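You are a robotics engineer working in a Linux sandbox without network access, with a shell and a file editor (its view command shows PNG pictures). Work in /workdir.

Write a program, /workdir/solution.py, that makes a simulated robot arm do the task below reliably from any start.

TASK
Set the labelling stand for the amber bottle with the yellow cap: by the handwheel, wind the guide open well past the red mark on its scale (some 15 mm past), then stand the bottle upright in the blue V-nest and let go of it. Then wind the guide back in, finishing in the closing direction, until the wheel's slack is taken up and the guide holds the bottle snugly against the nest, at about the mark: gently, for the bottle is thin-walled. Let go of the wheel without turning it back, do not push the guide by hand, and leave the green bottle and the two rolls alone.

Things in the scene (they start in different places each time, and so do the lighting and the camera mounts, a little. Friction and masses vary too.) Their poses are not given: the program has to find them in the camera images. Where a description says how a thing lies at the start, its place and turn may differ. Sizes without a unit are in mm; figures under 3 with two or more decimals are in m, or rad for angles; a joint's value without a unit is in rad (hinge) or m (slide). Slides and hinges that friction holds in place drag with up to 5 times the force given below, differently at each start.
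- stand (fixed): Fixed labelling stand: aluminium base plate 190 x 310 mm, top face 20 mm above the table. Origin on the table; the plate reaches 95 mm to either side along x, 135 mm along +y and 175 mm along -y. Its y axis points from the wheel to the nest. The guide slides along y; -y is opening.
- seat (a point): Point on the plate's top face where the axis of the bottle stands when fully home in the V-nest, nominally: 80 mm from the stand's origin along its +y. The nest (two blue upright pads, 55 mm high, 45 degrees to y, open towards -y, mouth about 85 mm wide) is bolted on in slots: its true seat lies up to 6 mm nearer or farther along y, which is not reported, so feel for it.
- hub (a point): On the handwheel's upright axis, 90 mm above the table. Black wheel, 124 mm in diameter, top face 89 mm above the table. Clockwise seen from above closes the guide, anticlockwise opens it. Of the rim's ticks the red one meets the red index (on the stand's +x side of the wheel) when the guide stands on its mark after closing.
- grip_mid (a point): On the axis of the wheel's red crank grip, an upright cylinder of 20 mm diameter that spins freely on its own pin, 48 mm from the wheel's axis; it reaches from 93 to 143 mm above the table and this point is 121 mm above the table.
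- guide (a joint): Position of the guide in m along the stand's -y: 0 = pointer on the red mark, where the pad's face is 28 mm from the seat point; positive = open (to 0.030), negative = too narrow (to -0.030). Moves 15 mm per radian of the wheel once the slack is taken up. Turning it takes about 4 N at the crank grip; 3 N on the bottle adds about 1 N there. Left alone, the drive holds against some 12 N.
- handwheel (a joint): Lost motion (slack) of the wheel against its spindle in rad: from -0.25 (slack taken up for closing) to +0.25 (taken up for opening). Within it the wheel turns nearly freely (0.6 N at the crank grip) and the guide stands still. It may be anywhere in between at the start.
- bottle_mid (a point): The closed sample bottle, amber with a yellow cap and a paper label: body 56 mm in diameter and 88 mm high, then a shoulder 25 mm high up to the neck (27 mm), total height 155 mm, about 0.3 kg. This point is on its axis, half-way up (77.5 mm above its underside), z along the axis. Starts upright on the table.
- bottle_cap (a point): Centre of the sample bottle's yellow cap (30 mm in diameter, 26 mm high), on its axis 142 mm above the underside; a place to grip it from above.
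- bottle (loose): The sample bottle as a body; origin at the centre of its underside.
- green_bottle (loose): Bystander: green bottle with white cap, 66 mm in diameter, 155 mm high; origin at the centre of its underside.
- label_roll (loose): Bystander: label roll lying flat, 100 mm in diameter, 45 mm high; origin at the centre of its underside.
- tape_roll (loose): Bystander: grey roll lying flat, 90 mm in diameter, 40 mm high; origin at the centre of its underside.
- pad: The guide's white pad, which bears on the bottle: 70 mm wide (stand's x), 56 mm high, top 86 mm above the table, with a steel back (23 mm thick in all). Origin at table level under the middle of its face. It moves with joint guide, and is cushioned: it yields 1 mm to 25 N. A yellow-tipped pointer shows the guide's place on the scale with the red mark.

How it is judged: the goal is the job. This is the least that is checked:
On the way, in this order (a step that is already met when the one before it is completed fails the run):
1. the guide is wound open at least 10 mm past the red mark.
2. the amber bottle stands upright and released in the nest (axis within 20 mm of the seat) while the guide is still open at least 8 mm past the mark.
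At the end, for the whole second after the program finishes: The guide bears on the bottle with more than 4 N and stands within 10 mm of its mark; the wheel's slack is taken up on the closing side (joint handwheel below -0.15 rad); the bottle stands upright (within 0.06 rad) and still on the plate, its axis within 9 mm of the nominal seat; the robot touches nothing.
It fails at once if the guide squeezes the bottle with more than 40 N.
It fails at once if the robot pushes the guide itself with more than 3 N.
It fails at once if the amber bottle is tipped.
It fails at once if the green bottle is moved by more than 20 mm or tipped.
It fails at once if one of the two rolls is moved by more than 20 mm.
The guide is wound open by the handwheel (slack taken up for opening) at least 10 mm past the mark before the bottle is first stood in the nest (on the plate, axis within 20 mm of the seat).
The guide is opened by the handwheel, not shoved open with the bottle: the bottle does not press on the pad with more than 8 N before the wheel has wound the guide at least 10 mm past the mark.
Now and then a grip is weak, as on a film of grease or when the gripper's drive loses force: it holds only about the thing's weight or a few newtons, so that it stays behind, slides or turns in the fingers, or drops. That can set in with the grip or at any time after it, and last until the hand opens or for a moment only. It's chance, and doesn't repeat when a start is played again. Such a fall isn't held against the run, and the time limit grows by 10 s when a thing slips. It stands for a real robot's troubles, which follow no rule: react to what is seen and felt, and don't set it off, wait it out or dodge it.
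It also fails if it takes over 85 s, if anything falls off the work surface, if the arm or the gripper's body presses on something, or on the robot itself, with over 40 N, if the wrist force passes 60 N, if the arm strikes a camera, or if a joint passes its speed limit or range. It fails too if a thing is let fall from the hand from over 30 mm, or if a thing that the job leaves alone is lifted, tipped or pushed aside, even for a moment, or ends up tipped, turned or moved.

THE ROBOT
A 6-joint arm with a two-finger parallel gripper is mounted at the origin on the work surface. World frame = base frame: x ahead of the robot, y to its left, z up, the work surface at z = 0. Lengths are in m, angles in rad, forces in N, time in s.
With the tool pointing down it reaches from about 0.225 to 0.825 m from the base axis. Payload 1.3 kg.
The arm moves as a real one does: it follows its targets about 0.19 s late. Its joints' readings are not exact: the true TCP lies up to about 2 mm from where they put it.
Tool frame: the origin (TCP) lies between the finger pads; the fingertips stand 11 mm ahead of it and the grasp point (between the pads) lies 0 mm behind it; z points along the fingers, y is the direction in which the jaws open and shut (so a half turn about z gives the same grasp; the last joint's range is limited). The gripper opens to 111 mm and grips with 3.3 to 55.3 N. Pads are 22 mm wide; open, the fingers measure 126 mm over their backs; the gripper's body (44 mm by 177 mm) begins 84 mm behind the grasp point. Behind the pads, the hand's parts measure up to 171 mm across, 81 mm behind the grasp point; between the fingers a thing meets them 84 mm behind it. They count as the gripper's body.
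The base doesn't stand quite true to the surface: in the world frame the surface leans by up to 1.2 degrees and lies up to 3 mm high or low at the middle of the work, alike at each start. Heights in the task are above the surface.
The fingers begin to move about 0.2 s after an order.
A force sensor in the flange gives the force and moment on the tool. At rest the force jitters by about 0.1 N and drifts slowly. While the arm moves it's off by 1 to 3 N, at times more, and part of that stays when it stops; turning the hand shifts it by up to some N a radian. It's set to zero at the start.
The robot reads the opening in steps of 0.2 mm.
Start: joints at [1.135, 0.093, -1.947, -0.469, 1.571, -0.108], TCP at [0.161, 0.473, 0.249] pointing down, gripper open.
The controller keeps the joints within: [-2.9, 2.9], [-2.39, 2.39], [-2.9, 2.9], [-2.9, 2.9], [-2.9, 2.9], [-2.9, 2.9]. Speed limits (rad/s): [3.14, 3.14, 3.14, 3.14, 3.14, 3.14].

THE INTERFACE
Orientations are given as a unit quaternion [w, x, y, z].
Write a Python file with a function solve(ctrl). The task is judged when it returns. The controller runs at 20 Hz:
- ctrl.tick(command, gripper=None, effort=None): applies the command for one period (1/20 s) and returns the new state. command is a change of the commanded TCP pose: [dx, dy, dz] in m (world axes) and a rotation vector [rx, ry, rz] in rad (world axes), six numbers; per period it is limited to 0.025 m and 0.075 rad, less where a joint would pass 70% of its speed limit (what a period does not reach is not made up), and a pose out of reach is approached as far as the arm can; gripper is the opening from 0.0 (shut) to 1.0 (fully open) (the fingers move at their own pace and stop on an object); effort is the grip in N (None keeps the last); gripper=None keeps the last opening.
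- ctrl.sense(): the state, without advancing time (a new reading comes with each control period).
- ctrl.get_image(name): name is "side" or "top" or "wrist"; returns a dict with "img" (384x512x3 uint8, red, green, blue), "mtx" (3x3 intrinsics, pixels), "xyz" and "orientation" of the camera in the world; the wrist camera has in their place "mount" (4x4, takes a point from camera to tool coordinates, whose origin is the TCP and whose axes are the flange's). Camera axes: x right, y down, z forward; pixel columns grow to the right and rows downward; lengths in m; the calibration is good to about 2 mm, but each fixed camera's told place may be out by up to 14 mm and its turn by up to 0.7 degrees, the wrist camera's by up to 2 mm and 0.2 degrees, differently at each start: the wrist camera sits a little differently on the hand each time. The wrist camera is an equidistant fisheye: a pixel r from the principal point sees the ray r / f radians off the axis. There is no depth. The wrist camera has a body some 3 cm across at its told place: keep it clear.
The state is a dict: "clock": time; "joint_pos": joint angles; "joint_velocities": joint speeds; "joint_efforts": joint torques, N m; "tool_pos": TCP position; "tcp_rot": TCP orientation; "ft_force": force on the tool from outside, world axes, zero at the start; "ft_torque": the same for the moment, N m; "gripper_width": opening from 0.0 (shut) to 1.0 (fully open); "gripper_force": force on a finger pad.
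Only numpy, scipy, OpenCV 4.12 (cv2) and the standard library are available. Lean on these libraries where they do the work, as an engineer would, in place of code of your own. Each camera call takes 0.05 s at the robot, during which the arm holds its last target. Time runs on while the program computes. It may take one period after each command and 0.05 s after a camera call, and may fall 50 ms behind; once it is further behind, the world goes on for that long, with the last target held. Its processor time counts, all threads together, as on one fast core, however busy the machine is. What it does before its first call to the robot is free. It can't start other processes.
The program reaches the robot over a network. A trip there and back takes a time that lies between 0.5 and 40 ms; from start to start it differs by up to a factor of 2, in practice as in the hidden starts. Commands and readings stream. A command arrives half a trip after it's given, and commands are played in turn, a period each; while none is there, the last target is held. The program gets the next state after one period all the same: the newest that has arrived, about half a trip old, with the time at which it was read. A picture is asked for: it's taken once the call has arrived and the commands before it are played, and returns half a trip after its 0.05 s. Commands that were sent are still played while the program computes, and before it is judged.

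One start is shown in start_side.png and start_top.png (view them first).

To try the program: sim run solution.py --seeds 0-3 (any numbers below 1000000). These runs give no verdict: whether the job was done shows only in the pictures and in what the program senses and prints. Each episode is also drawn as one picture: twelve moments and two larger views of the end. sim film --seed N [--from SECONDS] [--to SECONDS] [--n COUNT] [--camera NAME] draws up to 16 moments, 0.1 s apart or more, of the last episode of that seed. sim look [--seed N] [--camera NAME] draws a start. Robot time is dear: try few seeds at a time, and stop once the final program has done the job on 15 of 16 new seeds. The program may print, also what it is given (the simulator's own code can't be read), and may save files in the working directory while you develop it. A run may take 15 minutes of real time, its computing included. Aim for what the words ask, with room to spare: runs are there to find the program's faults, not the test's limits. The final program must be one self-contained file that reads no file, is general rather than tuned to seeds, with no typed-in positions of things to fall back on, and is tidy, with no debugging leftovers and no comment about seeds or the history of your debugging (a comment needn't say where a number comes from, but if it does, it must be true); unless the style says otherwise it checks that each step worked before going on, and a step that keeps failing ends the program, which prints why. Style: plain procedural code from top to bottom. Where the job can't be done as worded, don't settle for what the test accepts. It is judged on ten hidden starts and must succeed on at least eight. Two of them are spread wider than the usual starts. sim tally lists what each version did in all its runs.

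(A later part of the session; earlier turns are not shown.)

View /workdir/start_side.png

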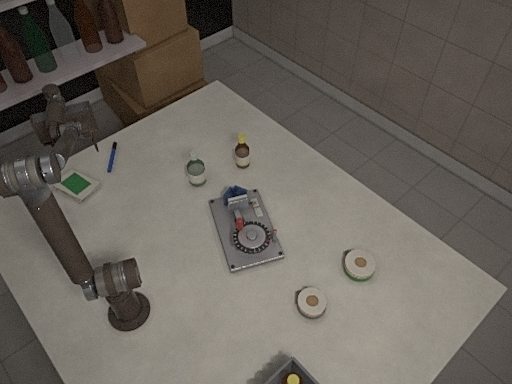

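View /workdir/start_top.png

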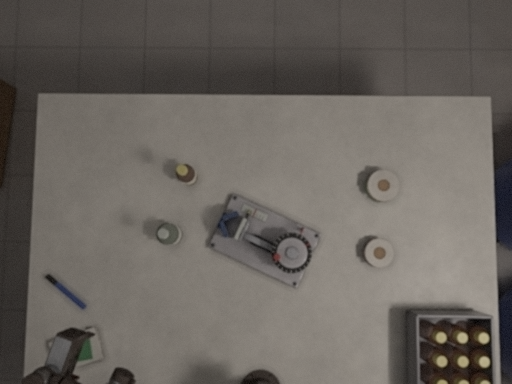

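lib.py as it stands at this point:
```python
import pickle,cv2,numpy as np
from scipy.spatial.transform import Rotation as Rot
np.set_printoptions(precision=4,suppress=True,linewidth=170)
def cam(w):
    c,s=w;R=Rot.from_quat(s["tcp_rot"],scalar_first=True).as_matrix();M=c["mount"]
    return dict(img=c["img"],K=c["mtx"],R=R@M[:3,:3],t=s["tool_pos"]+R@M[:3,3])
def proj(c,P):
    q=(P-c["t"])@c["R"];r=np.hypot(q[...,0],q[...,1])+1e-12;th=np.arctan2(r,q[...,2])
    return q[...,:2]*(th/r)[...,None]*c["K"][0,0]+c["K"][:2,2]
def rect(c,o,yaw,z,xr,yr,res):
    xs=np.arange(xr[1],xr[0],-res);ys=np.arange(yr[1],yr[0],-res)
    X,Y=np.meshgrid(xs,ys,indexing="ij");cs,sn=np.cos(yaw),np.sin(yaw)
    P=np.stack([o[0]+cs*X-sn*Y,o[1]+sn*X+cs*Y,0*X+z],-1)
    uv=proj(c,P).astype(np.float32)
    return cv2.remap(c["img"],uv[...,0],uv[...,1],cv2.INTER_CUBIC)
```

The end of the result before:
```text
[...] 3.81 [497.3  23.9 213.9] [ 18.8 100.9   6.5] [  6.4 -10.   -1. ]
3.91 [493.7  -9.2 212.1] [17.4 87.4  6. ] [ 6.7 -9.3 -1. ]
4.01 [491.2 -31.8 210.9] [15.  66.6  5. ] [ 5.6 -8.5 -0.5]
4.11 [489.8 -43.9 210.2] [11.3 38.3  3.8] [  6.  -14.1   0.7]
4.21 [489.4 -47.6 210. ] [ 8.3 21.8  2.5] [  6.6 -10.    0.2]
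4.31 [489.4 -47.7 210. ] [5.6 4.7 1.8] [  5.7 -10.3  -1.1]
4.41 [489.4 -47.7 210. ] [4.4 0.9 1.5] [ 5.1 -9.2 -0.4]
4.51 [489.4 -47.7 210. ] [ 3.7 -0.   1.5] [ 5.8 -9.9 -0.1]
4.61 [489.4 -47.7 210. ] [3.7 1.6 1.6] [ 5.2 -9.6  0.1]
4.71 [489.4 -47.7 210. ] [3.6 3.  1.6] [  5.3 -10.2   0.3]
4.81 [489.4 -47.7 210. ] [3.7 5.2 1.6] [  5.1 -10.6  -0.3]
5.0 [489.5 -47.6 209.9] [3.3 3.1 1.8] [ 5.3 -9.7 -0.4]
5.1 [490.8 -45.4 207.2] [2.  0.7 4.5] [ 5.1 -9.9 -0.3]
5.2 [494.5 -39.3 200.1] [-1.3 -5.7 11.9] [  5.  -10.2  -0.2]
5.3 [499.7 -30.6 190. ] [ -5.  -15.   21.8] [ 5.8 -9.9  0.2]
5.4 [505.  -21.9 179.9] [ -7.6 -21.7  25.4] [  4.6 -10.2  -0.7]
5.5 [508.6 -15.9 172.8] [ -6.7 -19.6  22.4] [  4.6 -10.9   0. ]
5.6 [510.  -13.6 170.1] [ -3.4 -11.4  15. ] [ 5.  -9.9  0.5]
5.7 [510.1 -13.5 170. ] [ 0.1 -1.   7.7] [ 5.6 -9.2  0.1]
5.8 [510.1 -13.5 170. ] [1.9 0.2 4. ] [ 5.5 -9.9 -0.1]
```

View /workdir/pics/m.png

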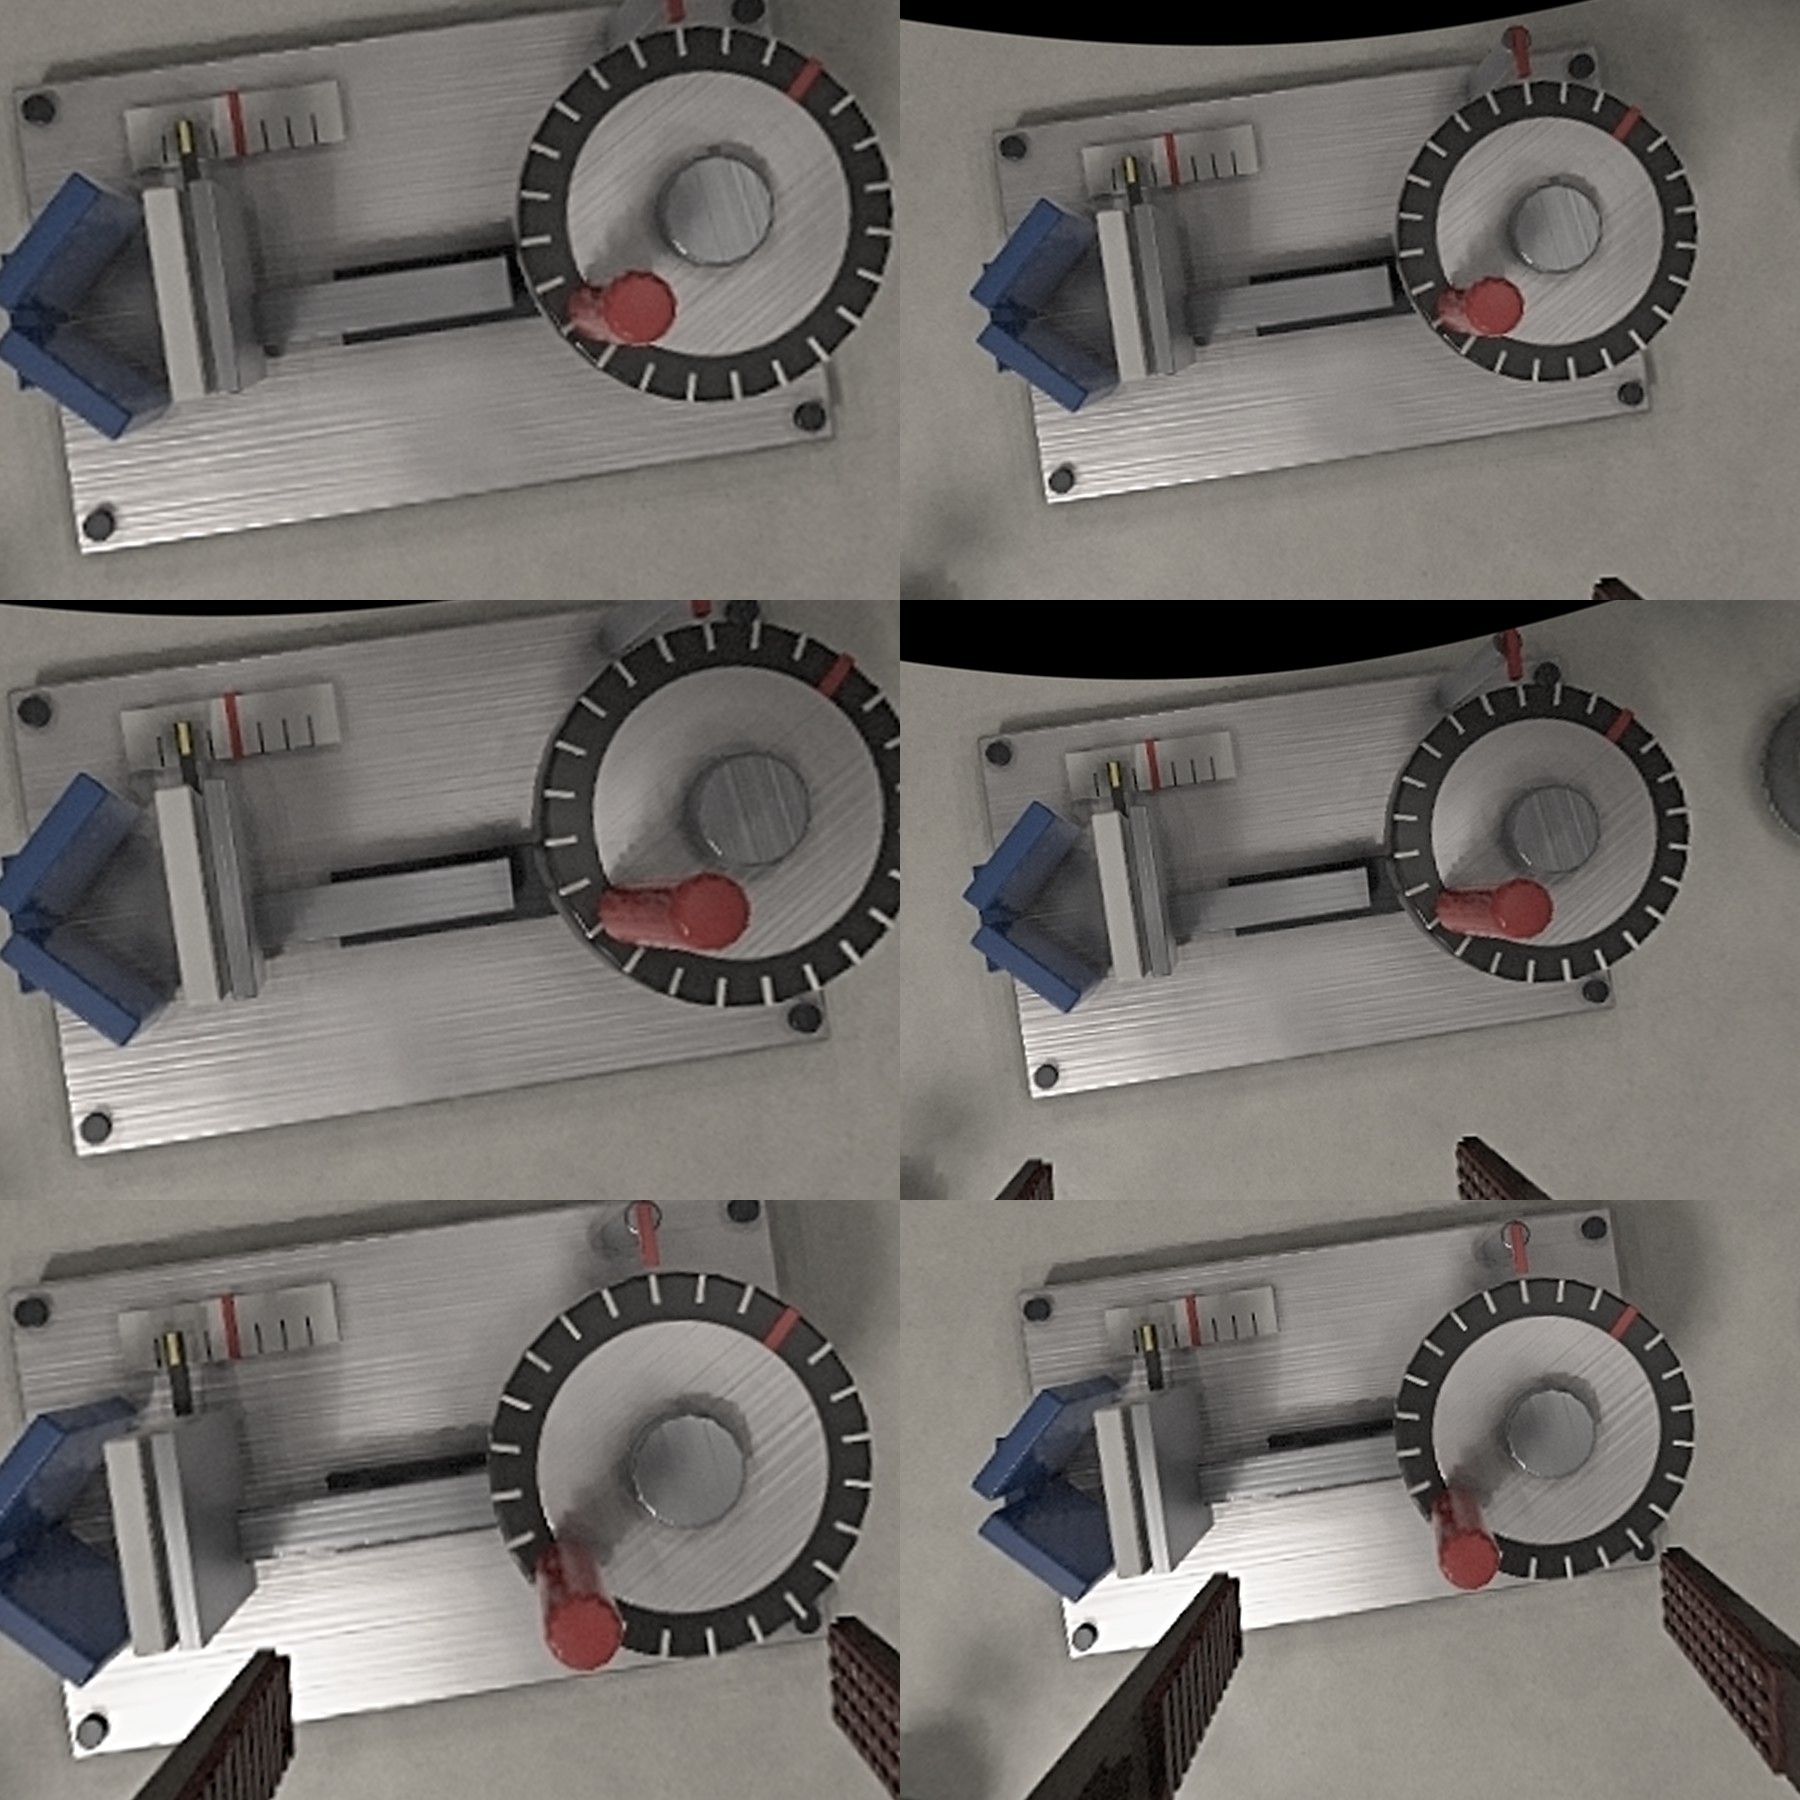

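```bash
cd /workdir; cat > geo.py <<'E'
from lib import *
from scipy.optimize import least_squares
def fr(p): return p[:3],(Rot.from_rotvec([p[4],p[5],0])*Rot.from_euler("z",p[3])).as_matrix()
def samp(c,F,P):
    uv=proj(c,F[0]+P@F[1].T).astype(np.float32);return cv2.remap(c["img"].astype(np.float32),uv[...,0],uv[...,1],cv2.INTER_LINEAR,borderMode=cv2.BORDER_REPLICATE)
def grid(ce,h,res):
    n=int(round(h/res));a=np.arange(-n,n+1)*res;X,Y=np.meshgrid(a,a,indexing="ij");return np.stack([X,Y,0*X],-1)+ce
def back(c,F,uv,z,fs=1):
    m=(uv-c["K"][:2,2])/c["K"][0,0]/fs;th=np.linalg.norm(m,axis=-1,keepdims=True)
    d=np.concatenate([m*np.sinc(th/np.pi),np.cos(th)],-1)@c["R"].T@F[1];o=(c["t"]-F[0])@F[1]
    return o+d*((z-o[2])/d[...,2])[...,None]
def disc(c,F,ce,h,res,r0,r1,r2):
    G=grid(ce,h+r2,res);im=samp(c,F,G).mean(-1);r=np.linalg.norm(grid(0,r2,res),axis=-1)
    T=((r<r0)|(r>r1)).astype(np.float32);s=cv2.matchTemplate(im,T,cv2.TM_CCOEFF_NORMED)
    i=np.unravel_index(s.argmax(),s.shape);return grid(ce,h,res)[i],s.max()
def ring(c,F,hub):
    a=np.linspace(0,2*np.pi,72,endpoint=False);r=np.arange(.040,.054,.0002)
    P=hub+np.stack([np.cos(a),np.sin(a),0*a],-1)[:,None]*r[None,:,None]
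    im=samp(c,F,P).mean(-1);g=-cv2.Sobel(cv2.GaussianBlur(im,(13,1),2.5),-1,1,0,ksize=1)
    k=g.argmax(1);st=g.max(1);ok=st>.7*np.median(st)
    return P[np.arange(72),k][ok]
if __name__=="__main__":
    obs=[]
    for i in range(8):
        d=pickle.load(open(f"data/v{i}.pkl","rb"));red,blue,cap,yaw=d["c"]
        for k in (1,2,3):
            c=cam(d["w"][k]);F=fr(np.r_[red[:2],0,yaw,0,0])
            hub,s=disc(c,F,np.array([0,-.04,.089]),.04,.001,.047,.061,.064)
            hub=F[0]+F[1]@hub;yw=np.arctan2(*(blue-hub)[1::-1])-np.pi/2
            F=fr(np.r_[hub[:2],0,yw,0,0]);F=(F[0]+F[1]@[0,.1,0],F[1])
            rg=ring(c,F,np.array([0,-.1,.089]))
            sc=[disc(c,F,np.array([x,y,.023]),.02,.0004,-1,.006,.009) for x in(-.083,.083) for y in(.123,-.163)]
            print(i,k,round(s,2),len(rg),[(tuple((p[:2]*1e3).round(1).tolist()),round(float(s),2)) for p,s in sc])
            W=lambda P:proj(c,F[0]+P@F[1].T)
            obs.append((c,np.r_[F[0],yw,0,0],W(rg),W(np.array([p for p,s in sc])),np.array([s>.7 for p,s in sc])))
    def res(x):
        sx,zs,hy,rin,fs=x[:5];o=[]
        for j,(c,p0,rg,sc,ok) in enumerate(obs):
            F=fr(x[5+6*j:11+6*j]);S=np.array([[a,b] for a in(-.095+sx,.095-sx) for b in(.135-sx,-.175+sx)])
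            o+=[(np.linalg.norm(back(c,F,rg,.089,fs)[:,:2]-[0,hy],axis=1)-rin)*.5,(back(c,F,sc,zs,fs)[:,:2]-S)[ok].ravel()]
            o+=[(x[7+6*j]-x[7+6*(j//3*3)])*np.array([.5]),(x[9+6*j:11+6*j]-x[9:11])*.05]
        return np.concatenate(o)*1e3
    r=least_squares(res,np.r_[.012,.023,-.1,.046,1,np.concatenate([o[1] for o in obs])],loss="cauchy",f_scale=.4,x_scale=.001,max_nfev=40)
    print(r.x[:5],np.median(abs(r.fun)));print(r.x[5:].reshape(-1,6))
    pickle.dump(r.x,open("data/fit.pkl","wb"))
E
python3 geo.py
```

```text
0 1 0.62 60 [((-82.2, 133.0), 0.86), ((-81.8, -151.8), 0.92), ((84.6, 131.8), 0.84), ((81.8, -152.6), 0.84)]
0 2 0.58 62 [((-82.2, 132.6), 0.87), ((-81.8, -151.4), 0.86), ((84.2, 131.4), 0.78), ((83.0, -153.0), 0.53)]
0 3 0.63 56 [((-82.2, 135.4), 0.78), ((-85.4, -176.6), 0.47), ((84.6, 133.0), 0.79), ((80.6, -152.2), 0.89)]
1 1 0.68 67 [((-88.6, 131.0), 0.8), ((-81.4, -153.8), 0.89), ((77.8, 134.6), 0.87), ((82.6, -149.8), 0.86)]
1 2 0.62 67 [((-89.4, 128.2), 0.85), ((-81.0, -155.8), 0.84), ((77.0, 132.6), 0.87), ((83.0, -151.0), 0.6)]
1 3 0.63 65 [((-89.0, 132.6), 0.78), ((-89.8, -168.2), 0.56), ((77.4, 135.4), 0.82), ((81.8, -149.4), 0.91)]
2 1 0.67 66 [((-76.6, 136.2), 0.79), ((-84.6, -150.2), 0.83), ((91.4, 131.4), 0.84), ((80.6, -155.4), 0.77)]
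2 2 0.57 67 [((-76.6, 135.4), 0.74), ((-85.0, -149.8), 0.69), ((91.0, 130.6), 0.84), ((101.8, -143.8), 0.67)]
2 3 0.61 60 [((-77.0, 136.2), 0.74), ((-75.0, -143.0), 0.49), ((90.6, 131.8), 0.8), ((81.0, -155.0), 0.87)]
3 1 0.58 67 [((-95.8, 127.4), 0.85), ((-79.4, -155.8), 0.82), ((69.8, 135.8), 0.76), ((83.8, -147.4), 0.8)]
3 2 0.55 70 [((-96.2, 125.0), 0.85), ((-80.6, -159.8), 0.53), ((69.8, 133.0), 0.79), ((84.2, -149.4), 0.77)]
3 3 0.61 63 [((-95.8, 128.2), 0.8), ((-81.0, -154.2), 0.44), ((70.2, 135.0), 0.77), ((83.4, -149.0), 0.89)]
4 1 0.65 65 [((-80.6, 132.6), 0.83), ((-82.6, -150.6), 0.89), ((85.4, 130.2), 0.83), ((81.0, -153.4), 0.87)]
4 2 0.62 66 [((-80.6, 130.6), 0.85), ((-83.4, -152.2), 0.74), ((85.4, 128.2), 0.86), ((81.0, -155.4), 0.67)]
4 3 0.53 64 [((-79.8, 134.2), 0.78), ((-83.0, -147.0), 0.43), ((85.8, 131.4), 0.79), ((80.6, -152.2), 0.91)]
5 1 0.42 54 [((-76.6, 131.8), 0.89), ((-74.6, -153.0), 0.85), ((89.8, 131.0), 0.88), ((89.8, -153.0), 0.53)]
5 2 0.37 57 [((-76.6, 129.8), 0.9), ((-75.0, -153.8), 0.82), ((89.8, 129.4), 0.88), ((72.6, -172.2), 0.46)]
5 3 0.31 42 [((-76.6, 133.4), 0.84), ((-73.8, -152.2), 0.69), ((89.4, 133.0), 0.84), ((89.8, -151.4), 0.89)]
6 1 0.64 66 [((-81.8, 133.8), 0.9), ((-82.2, -151.4), 0.91), ((85.0, 132.2), 0.84), ((81.8, -152.6), 0.82)]
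6 2 0.61 65 [((-81.8, 132.2), 0.88), ((-82.2, -152.2), 0.87), ((84.2, 130.6), 0.76), ((85.0, -155.8), 0.5)]
6 3 0.63 64 [((-82.6, 135.0), 0.81), ((-85.0, -153.0), 0.55), ((84.2, 132.6), 0.8), ((81.8, -153.0), 0.9)]
7 1 0.69 64 [((-67.0, 137.8), 0.86), ((-85.4, -147.0), 0.91), ((99.4, 127.0), 0.89), ((79.4, -158.2), 0.85)]
7 2 0.62 66 [((-65.8, 138.2), 0.84), ((-86.2, -146.2), 0.87), ((101.4, 125.8), 0.89), ((101.0, -143.0), 0.67)]
7 3 0.63 64 [((-65.8, 139.8), 0.76), ((-77.8, -171.8), 0.45), ((101.0, 127.8), 0.83), ((77.4, -158.6), 0.91)]
[ 0.0119  0.0223 -0.1102  0.0461  0.997 ] 0.05404965369909878
[[ 0.6107 -0.0562  0.0003 -0.0055  0.0153  0.0001]
 [ 0.6105 -0.0565  0.     -0.0041  0.0151  0.0012]
 [ 0.6104 -0.0577  0.0005 -0.0054  0.0128  0.0039]
 [ 0.5834 -0.0697  0.0002 -0.3953  0.015  -0.0049]
 [ 0.5836 -0.0679  0.     -0.3934  0.0159 -0.0036]
 [ 0.5838 -0.0679  0.0003 -0.3952  0.0166 -0.0044]
 [ 0.5819  0.1285  0.003   0.0221  0.0188 -0.0036]
 [ 0.5818  0.1282  0.0027  0.0226  0.0149 -0.0032]
 [ 0.5819  0.1267  0.0028  0.0212  0.0134 -0.0041]
 [ 0.6154 -0.0431 -0.0006  0.0919  0.0104  0.0011]
 [ 0.6154 -0.0417 -0.0005  0.093   0.0095  0.0019]
 [ 0.6156 -0.0405 -0.0004  0.0942  0.0129  0.0038]
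 [ 0.4962 -0.0268 -0.001   0.049   0.0168 -0.0029]
 [ 0.4958 -0.0279 -0.0009  0.047   0.0158  0.0009]
 [ 0.496  -0.0278 -0.0012  0.0471  0.0132 -0.0017]
 [ 0.5744  0.0336 -0.0001 -0.1582  0.0204  0.0009]
 [ 0.5747  0.0339 -0.0001 -0.1563  0.0163 -0.0042]
 [ 0.5744  0.0335 -0.0001 -0.1574  0.0177  0.0005]
 [ 0.6463 -0.0105  0.0008 -0.1122  0.0168  0.003 ]
 [ 0.6462 -0.0109  0.0005 -0.1103  0.0145  0.0037]
 [ 0.6461 -0.0094  0.0012 -0.1091  0.0168  0.0059]
 [ 0.5326 -0.0174  0.0014  0.3273  0.0123 -0.0011]
 [ 0.5291 -0.0162  0.0015  0.3688  0.0154 -0.002 ]
 [ 0.5281 -0.0168  0.0014  0.3756  0.011   0.0011]]
```

```bash
cd /workdir; python3 - <<'E'
from geo import *
D=[pickle.load(open(f"/workdir/data/v{i}.pkl","rb")) for i in range(8)]
cv2.imwrite("/workdir/pics/m.png",np.vstack([np.hstack([w[0]["img"][...,::-1] for w in d["w"]]) for d in D[4:]]))
x=pickle.load(open("data/fit.pkl","rb"))[5:].reshape(-1,6)
rows=[]
for i in (0,2,3,5):
    ims=[]
    for k,ce,h in((1,[.062,.04,.022],.05),(2,[.062,.04,.022],.05),(3,[.062,.04,.022],.05),(1,[0,.09,.075],.0625),(2,[0,.09,.075],.0625)):
        c=cam(D[i]["w"][k]);F=fr(x[3*i+k-1])
        im=samp(c,F,grid(np.array(ce),h,h/200))[::-1,::-1].astype(np.uint8).copy()
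        im[200,::4]=255;im[::4,200]=255
        ims.append(im)
    rows.append(np.hstack(ims))
cv2.imwrite("pics/m2.png",np.vstack(rows)[...,::-1])
E
```

View /workdir/pics/m.png

View /workdir/pics/m2.png

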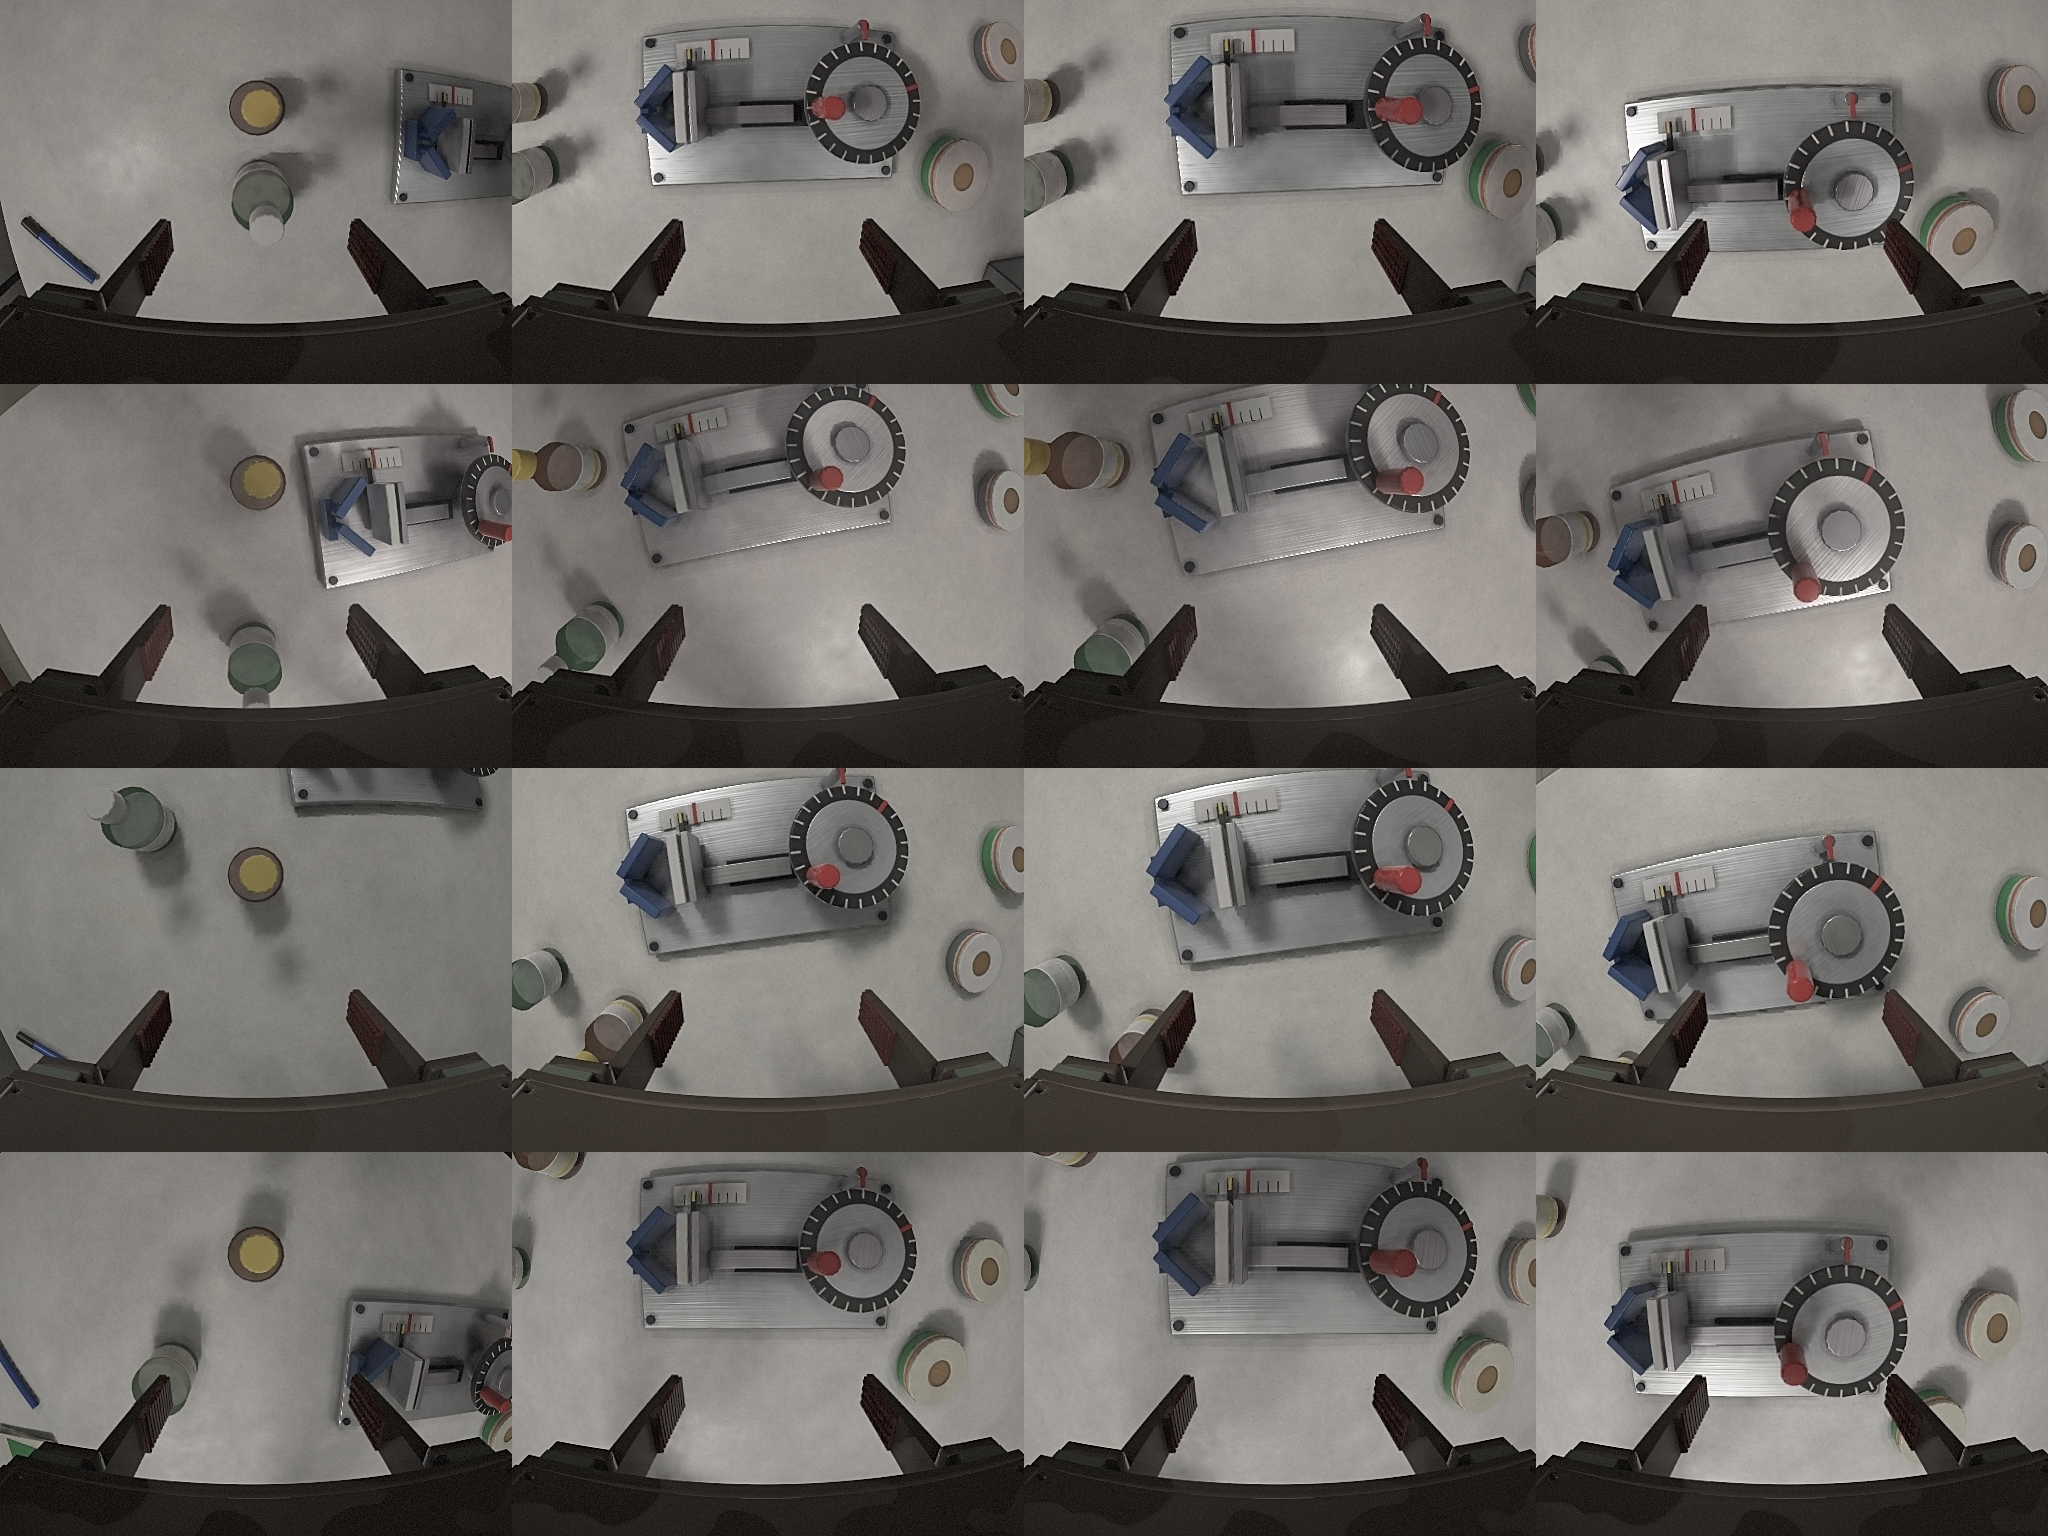

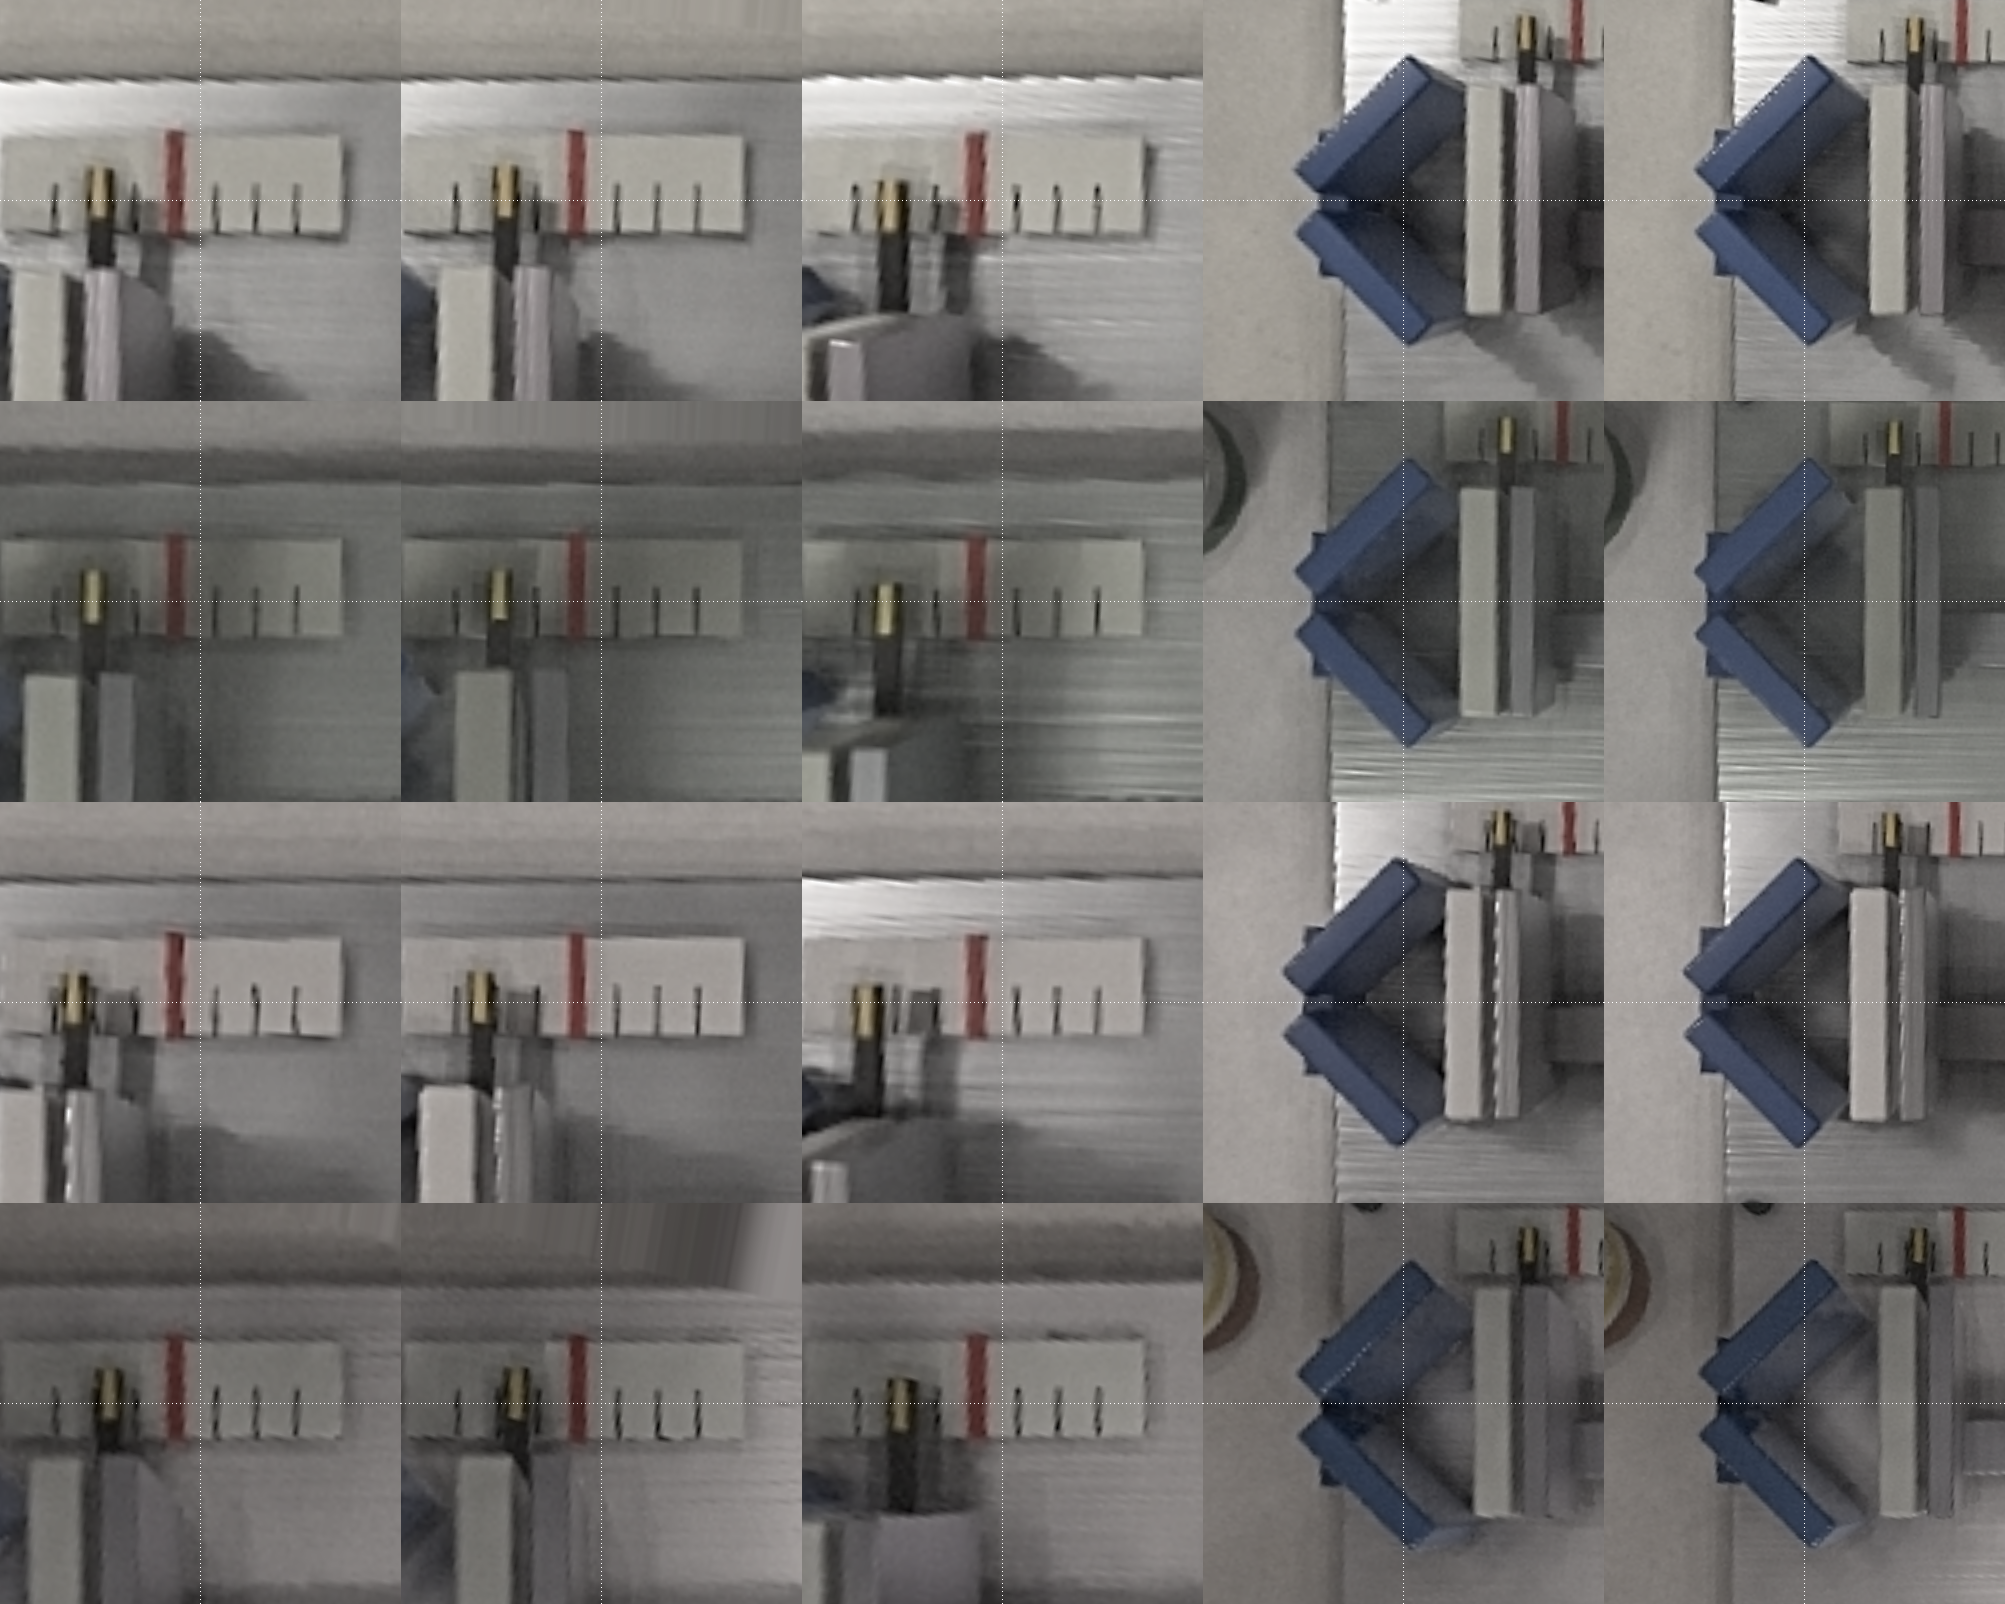

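```bash
cd /workdir; cat > c2.py <<'E'
from geo import *
D=[pickle.load(open(f"/workdir/data/v{i}.pkl","rb")) for i in range(8)]
x=pickle.load(open("data/fit.pkl","rb"))[5:].reshape(-1,6)
def wb(c):
    im=c["img"].astype(np.float32);m=np.median(im[::4,::4][im[::4,::4].sum(-1)>200],axis=0);c["img"]=im*(m.mean()/m);return c
def col(im):
    r,g,b=np.moveaxis(im,-1,0);s=r+g+b+30
    return (r-np.maximum(g,b))/s,(np.minimum(r,g)-b)/s,(b-np.maximum(r,g))/s,(g-np.maximum(r,b))/s
def tri(rays):
    A=sum(np.eye(3)-np.outer(d,d) for o,d in rays);b=sum((np.eye(3)-np.outer(d,d))@o for o,d in rays);return np.linalg.solve(A,b)
for i in range(7):
    R={"p":[],"m":[]};out=[]
    for k in (1,2,3):
        c=wb(cam(D[i]["w"][k]));F=fr(x[3*i+k-1]);o=(c["t"]-F[0])@F[1]
        G=grid(np.array([.062,.046,.022]),.035,.00025)[90:210];re,ye,bl,_=col(samp(c,F,G))
        for n,m in(("p",ye),("m",re)):
            m=cv2.GaussianBlur(m,(0,0),3);w=np.maximum(m-.6*m.max(),0);p=(G*w[...,None]).sum((0,1))/w.sum();R[n].append((o,(p-o)/np.linalg.norm(p-o)));out.append(round(float(m.max()),2))
        a=np.radians(np.arange(0,360,.25));u=np.stack([np.cos(a),np.sin(a),0*a],-1)
        re=col(samp(c,F,np.array([0,-.11,.09])+u[:,None]*np.linspace(.049,.059,6)[None,:,None]))[0].mean(1)
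        re[(a>1.2)&(a<4)]=0;w=np.maximum(re-.5*re.max(),0);tk=np.angle((w*np.exp(1j*a)).sum())
        b=np.linspace(0,6.283,12,endpoint=False);cy=np.array([[.009*np.cos(t),.009*np.sin(t),z] for t in b for z in(.097,.12,.143)])
        re=col(samp(c,F,np.array([0,-.11,0])+.048*u[:,None]+cy))[0].mean(1);w=np.maximum(re-.8*re.max(),0);cr=np.angle((w*np.exp(1j*a)).sum())
        out+=[round(float(tk),3),round(float(cr-tk),3),round(float(re.max()),2)]
    p=tri(R["p"]);print(i,p*1e3,tri(R["m"])*1e3,out,"g-15*tick",46-p[1]*1e3-15*tk)
print()
for i in range(12):
    d=pickle.load(open(f"data/s{i}.pkl","rb"));c=wb(d["top"]);im=cv2.GaussianBlur(c["img"],(0,0),1.2)
    from_=lambda uv,z:(lambda dd:c["xyz"]+dd*(z-c["xyz"][2])/dd[2])(Rot.from_quat(c["orientation"],scalar_first=True).apply(np.linalg.solve(c["mtx"],[*uv,1])))
    re,ye,bl,gr=col(im)
    for n,m,t in(("y",ye,.035),("g",gr,.012)):
        k,lab,st,ce=cv2.connectedComponentsWithStats((m>t).astype(np.uint8))
        print(i,n,[(int(st[j,4]),round(float(m[lab==j].max()),3),round(float(re[lab==j].mean()),3),tuple(from_(ce[j],.15)[:2].round(2).tolist())) for j in range(1,k) if st[j,4]>12 and .25<from_(ce[j],.15)[0]<.85 and abs(from_(ce[j],.15)[1])<.6])
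E
python3 c2.py
```

```text
0 [61.1585 60.0346 34.7132] [65.6647 45.885  23.9599] [0.11, 0.14, -0.989, 2.907, 0.15, 0.09, 0.16, -0.984, 2.895, 0.15, 0.13, 0.15, -0.985, 2.941, 0.13] g-15*tick 0.7383163962102568
1 [61.567  64.6461 30.729 ] [66.0426 45.8524 23.9277] [0.1, 0.16, -0.771, 2.913, 0.13, 0.11, 0.17, -0.763, 2.913, 0.12, 0.11, 0.16, -0.768, 2.954, 0.12] g-15*tick -7.1310100465299175
2 [60.8253 64.7375 33.735 ] [66.9864 46.1697 23.4121] [0.08, 0.11, -1.204, 2.893, 0.13, 0.08, 0.12, -1.202, 2.895, 0.12, 0.1, 0.13, -1.193, 2.991, 0.11] g-15*tick -0.8397173647960834
3 [61.2419 66.5637 35.8496] [65.9248 45.7743 24.6764] [0.1, 0.15, -1.163, 2.91, 0.14, 0.12, 0.16, -1.16, 2.901, 0.15, 0.11, 0.13, -1.155, 3.003, 0.13] g-15*tick -3.2425360125268234
4 [61.6775 70.6516 31.8521] [66.2707 46.227  23.1452] [0.1, 0.17, -1.215, 2.9, 0.16, 0.11, 0.18, -1.212, 2.898, 0.15, 0.1, 0.16, -1.208, 2.999, 0.15] g-15*tick -6.527745176950116
5 [61.2578 60.0844 33.0191] [65.7158 45.8655 23.5073] [0.1, 0.15, -0.647, 2.919, 0.11, 0.1, 0.16, -0.637, 2.928, 0.1, 0.09, 0.15, -0.647, 2.951, 0.09] g-15*tick -4.373317362674564
6 [62.0424 61.4071 29.6962] [65.9137 45.9987 23.2859] [0.08, 0.15, -0.76, 2.929, 0.16, 0.08, 0.16, -0.753, 2.91, 0.15, 0.11, 0.17, -0.761, 2.94, 0.15] g-15*tick -3.993789865916966

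0 y [(56, 0.052, 0.058, (0.65, -0.3)), (62, 0.052, 0.058, (0.44, -0.25)), (170, 0.105, 0.018, (0.37, 0.33))]
0 g [(255, 0.03, -0.021, (0.6, 0.33))]
1 y [(67, 0.055, 0.05, (0.67, -0.36)), (135, 0.094, 0.029, (0.6, 0.3)), (71, 0.055, 0.05, (0.42, -0.34))]
1 g [(59, 0.013, -0.013, (0.48, 0.27))]
2 y [(30, 0.044, 0.05, (0.6, -0.32)), (132, 0.086, 0.031, (0.55, 0.2)), (34, 0.045, 0.048, (0.47, -0.36))]
2 g []
3 y [(34, 0.043, 0.06, (0.63, -0.36)), (135, 0.098, 0.016, (0.6, 0.28)), (35, 0.044, 0.06, (0.47, -0.35))]
3 g [(32, 0.014, -0.023, (0.49, 0.22))]
4 y [(149, 0.104, 0.021, (0.65, 0.22)), (46, 0.051, 0.04, (0.58, -0.36)), (45, 0.051, 0.041, (0.42, -0.3))]
4 g [(291, 0.042, -0.035, (0.45, 0.28))]
5 y [(54, 0.053, 0.05, (0.59, -0.36)), (117, 0.086, 0.029, (0.52, 0.3)), (57, 0.052, 0.05, (0.42, -0.28))]
5 g []
6 y [(62, 0.045, 0.037, (0.62, -0.3)), (173, 0.1, 0.026, (0.58, 0.27)), (71, 0.046, 0.036, (0.47, -0.29))]
6 g [(159, 0.02, -0.016, (0.41, 0.3))]
7 y [(47, 0.052, 0.048, (0.58, -0.38)), (134, 0.099, 0.024, (0.49, 0.2)), (45, 0.05, 0.048, (0.45, -0.29))]
7 g [(40, 0.015, -0.022, (0.59, 0.28))]
8 y [(42, 0.047, 0.056, (0.61, -0.38)), (167, 0.103, 0.02, (0.54, 0.23)), (44, 0.047, 0.056, (0.45, -0.3))]
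8 g [(191, 0.023, -0.02, (0.46, 0.28))]
9 y [(31, 0.044, 0.053, (0.65, -0.34)), (119, 0.079, 0.032, (0.46, 0.34)), (32, 0.042, 0.053, (0.46, -0.36))]
9 g []
10 y [(49, 0.045, 0.05, (0.61, -0.38)), (180, 0.106, 0.015, (0.53, 0.19)), (48, 0.044, 0.05, (0.4, -0.31))]
10 g [(260, 0.029, -0.022, (0.43, 0.29))]
11 y [(49, 0.047, 0.05, (0.68, -0.31)), (51, 0.045, 0.048, (0.47, -0.33)), (166, 0.098, 0.008, (0.41, 0.19))]
11 g [(99, 0.017, -0.014, (0.58, 0.29))]
```

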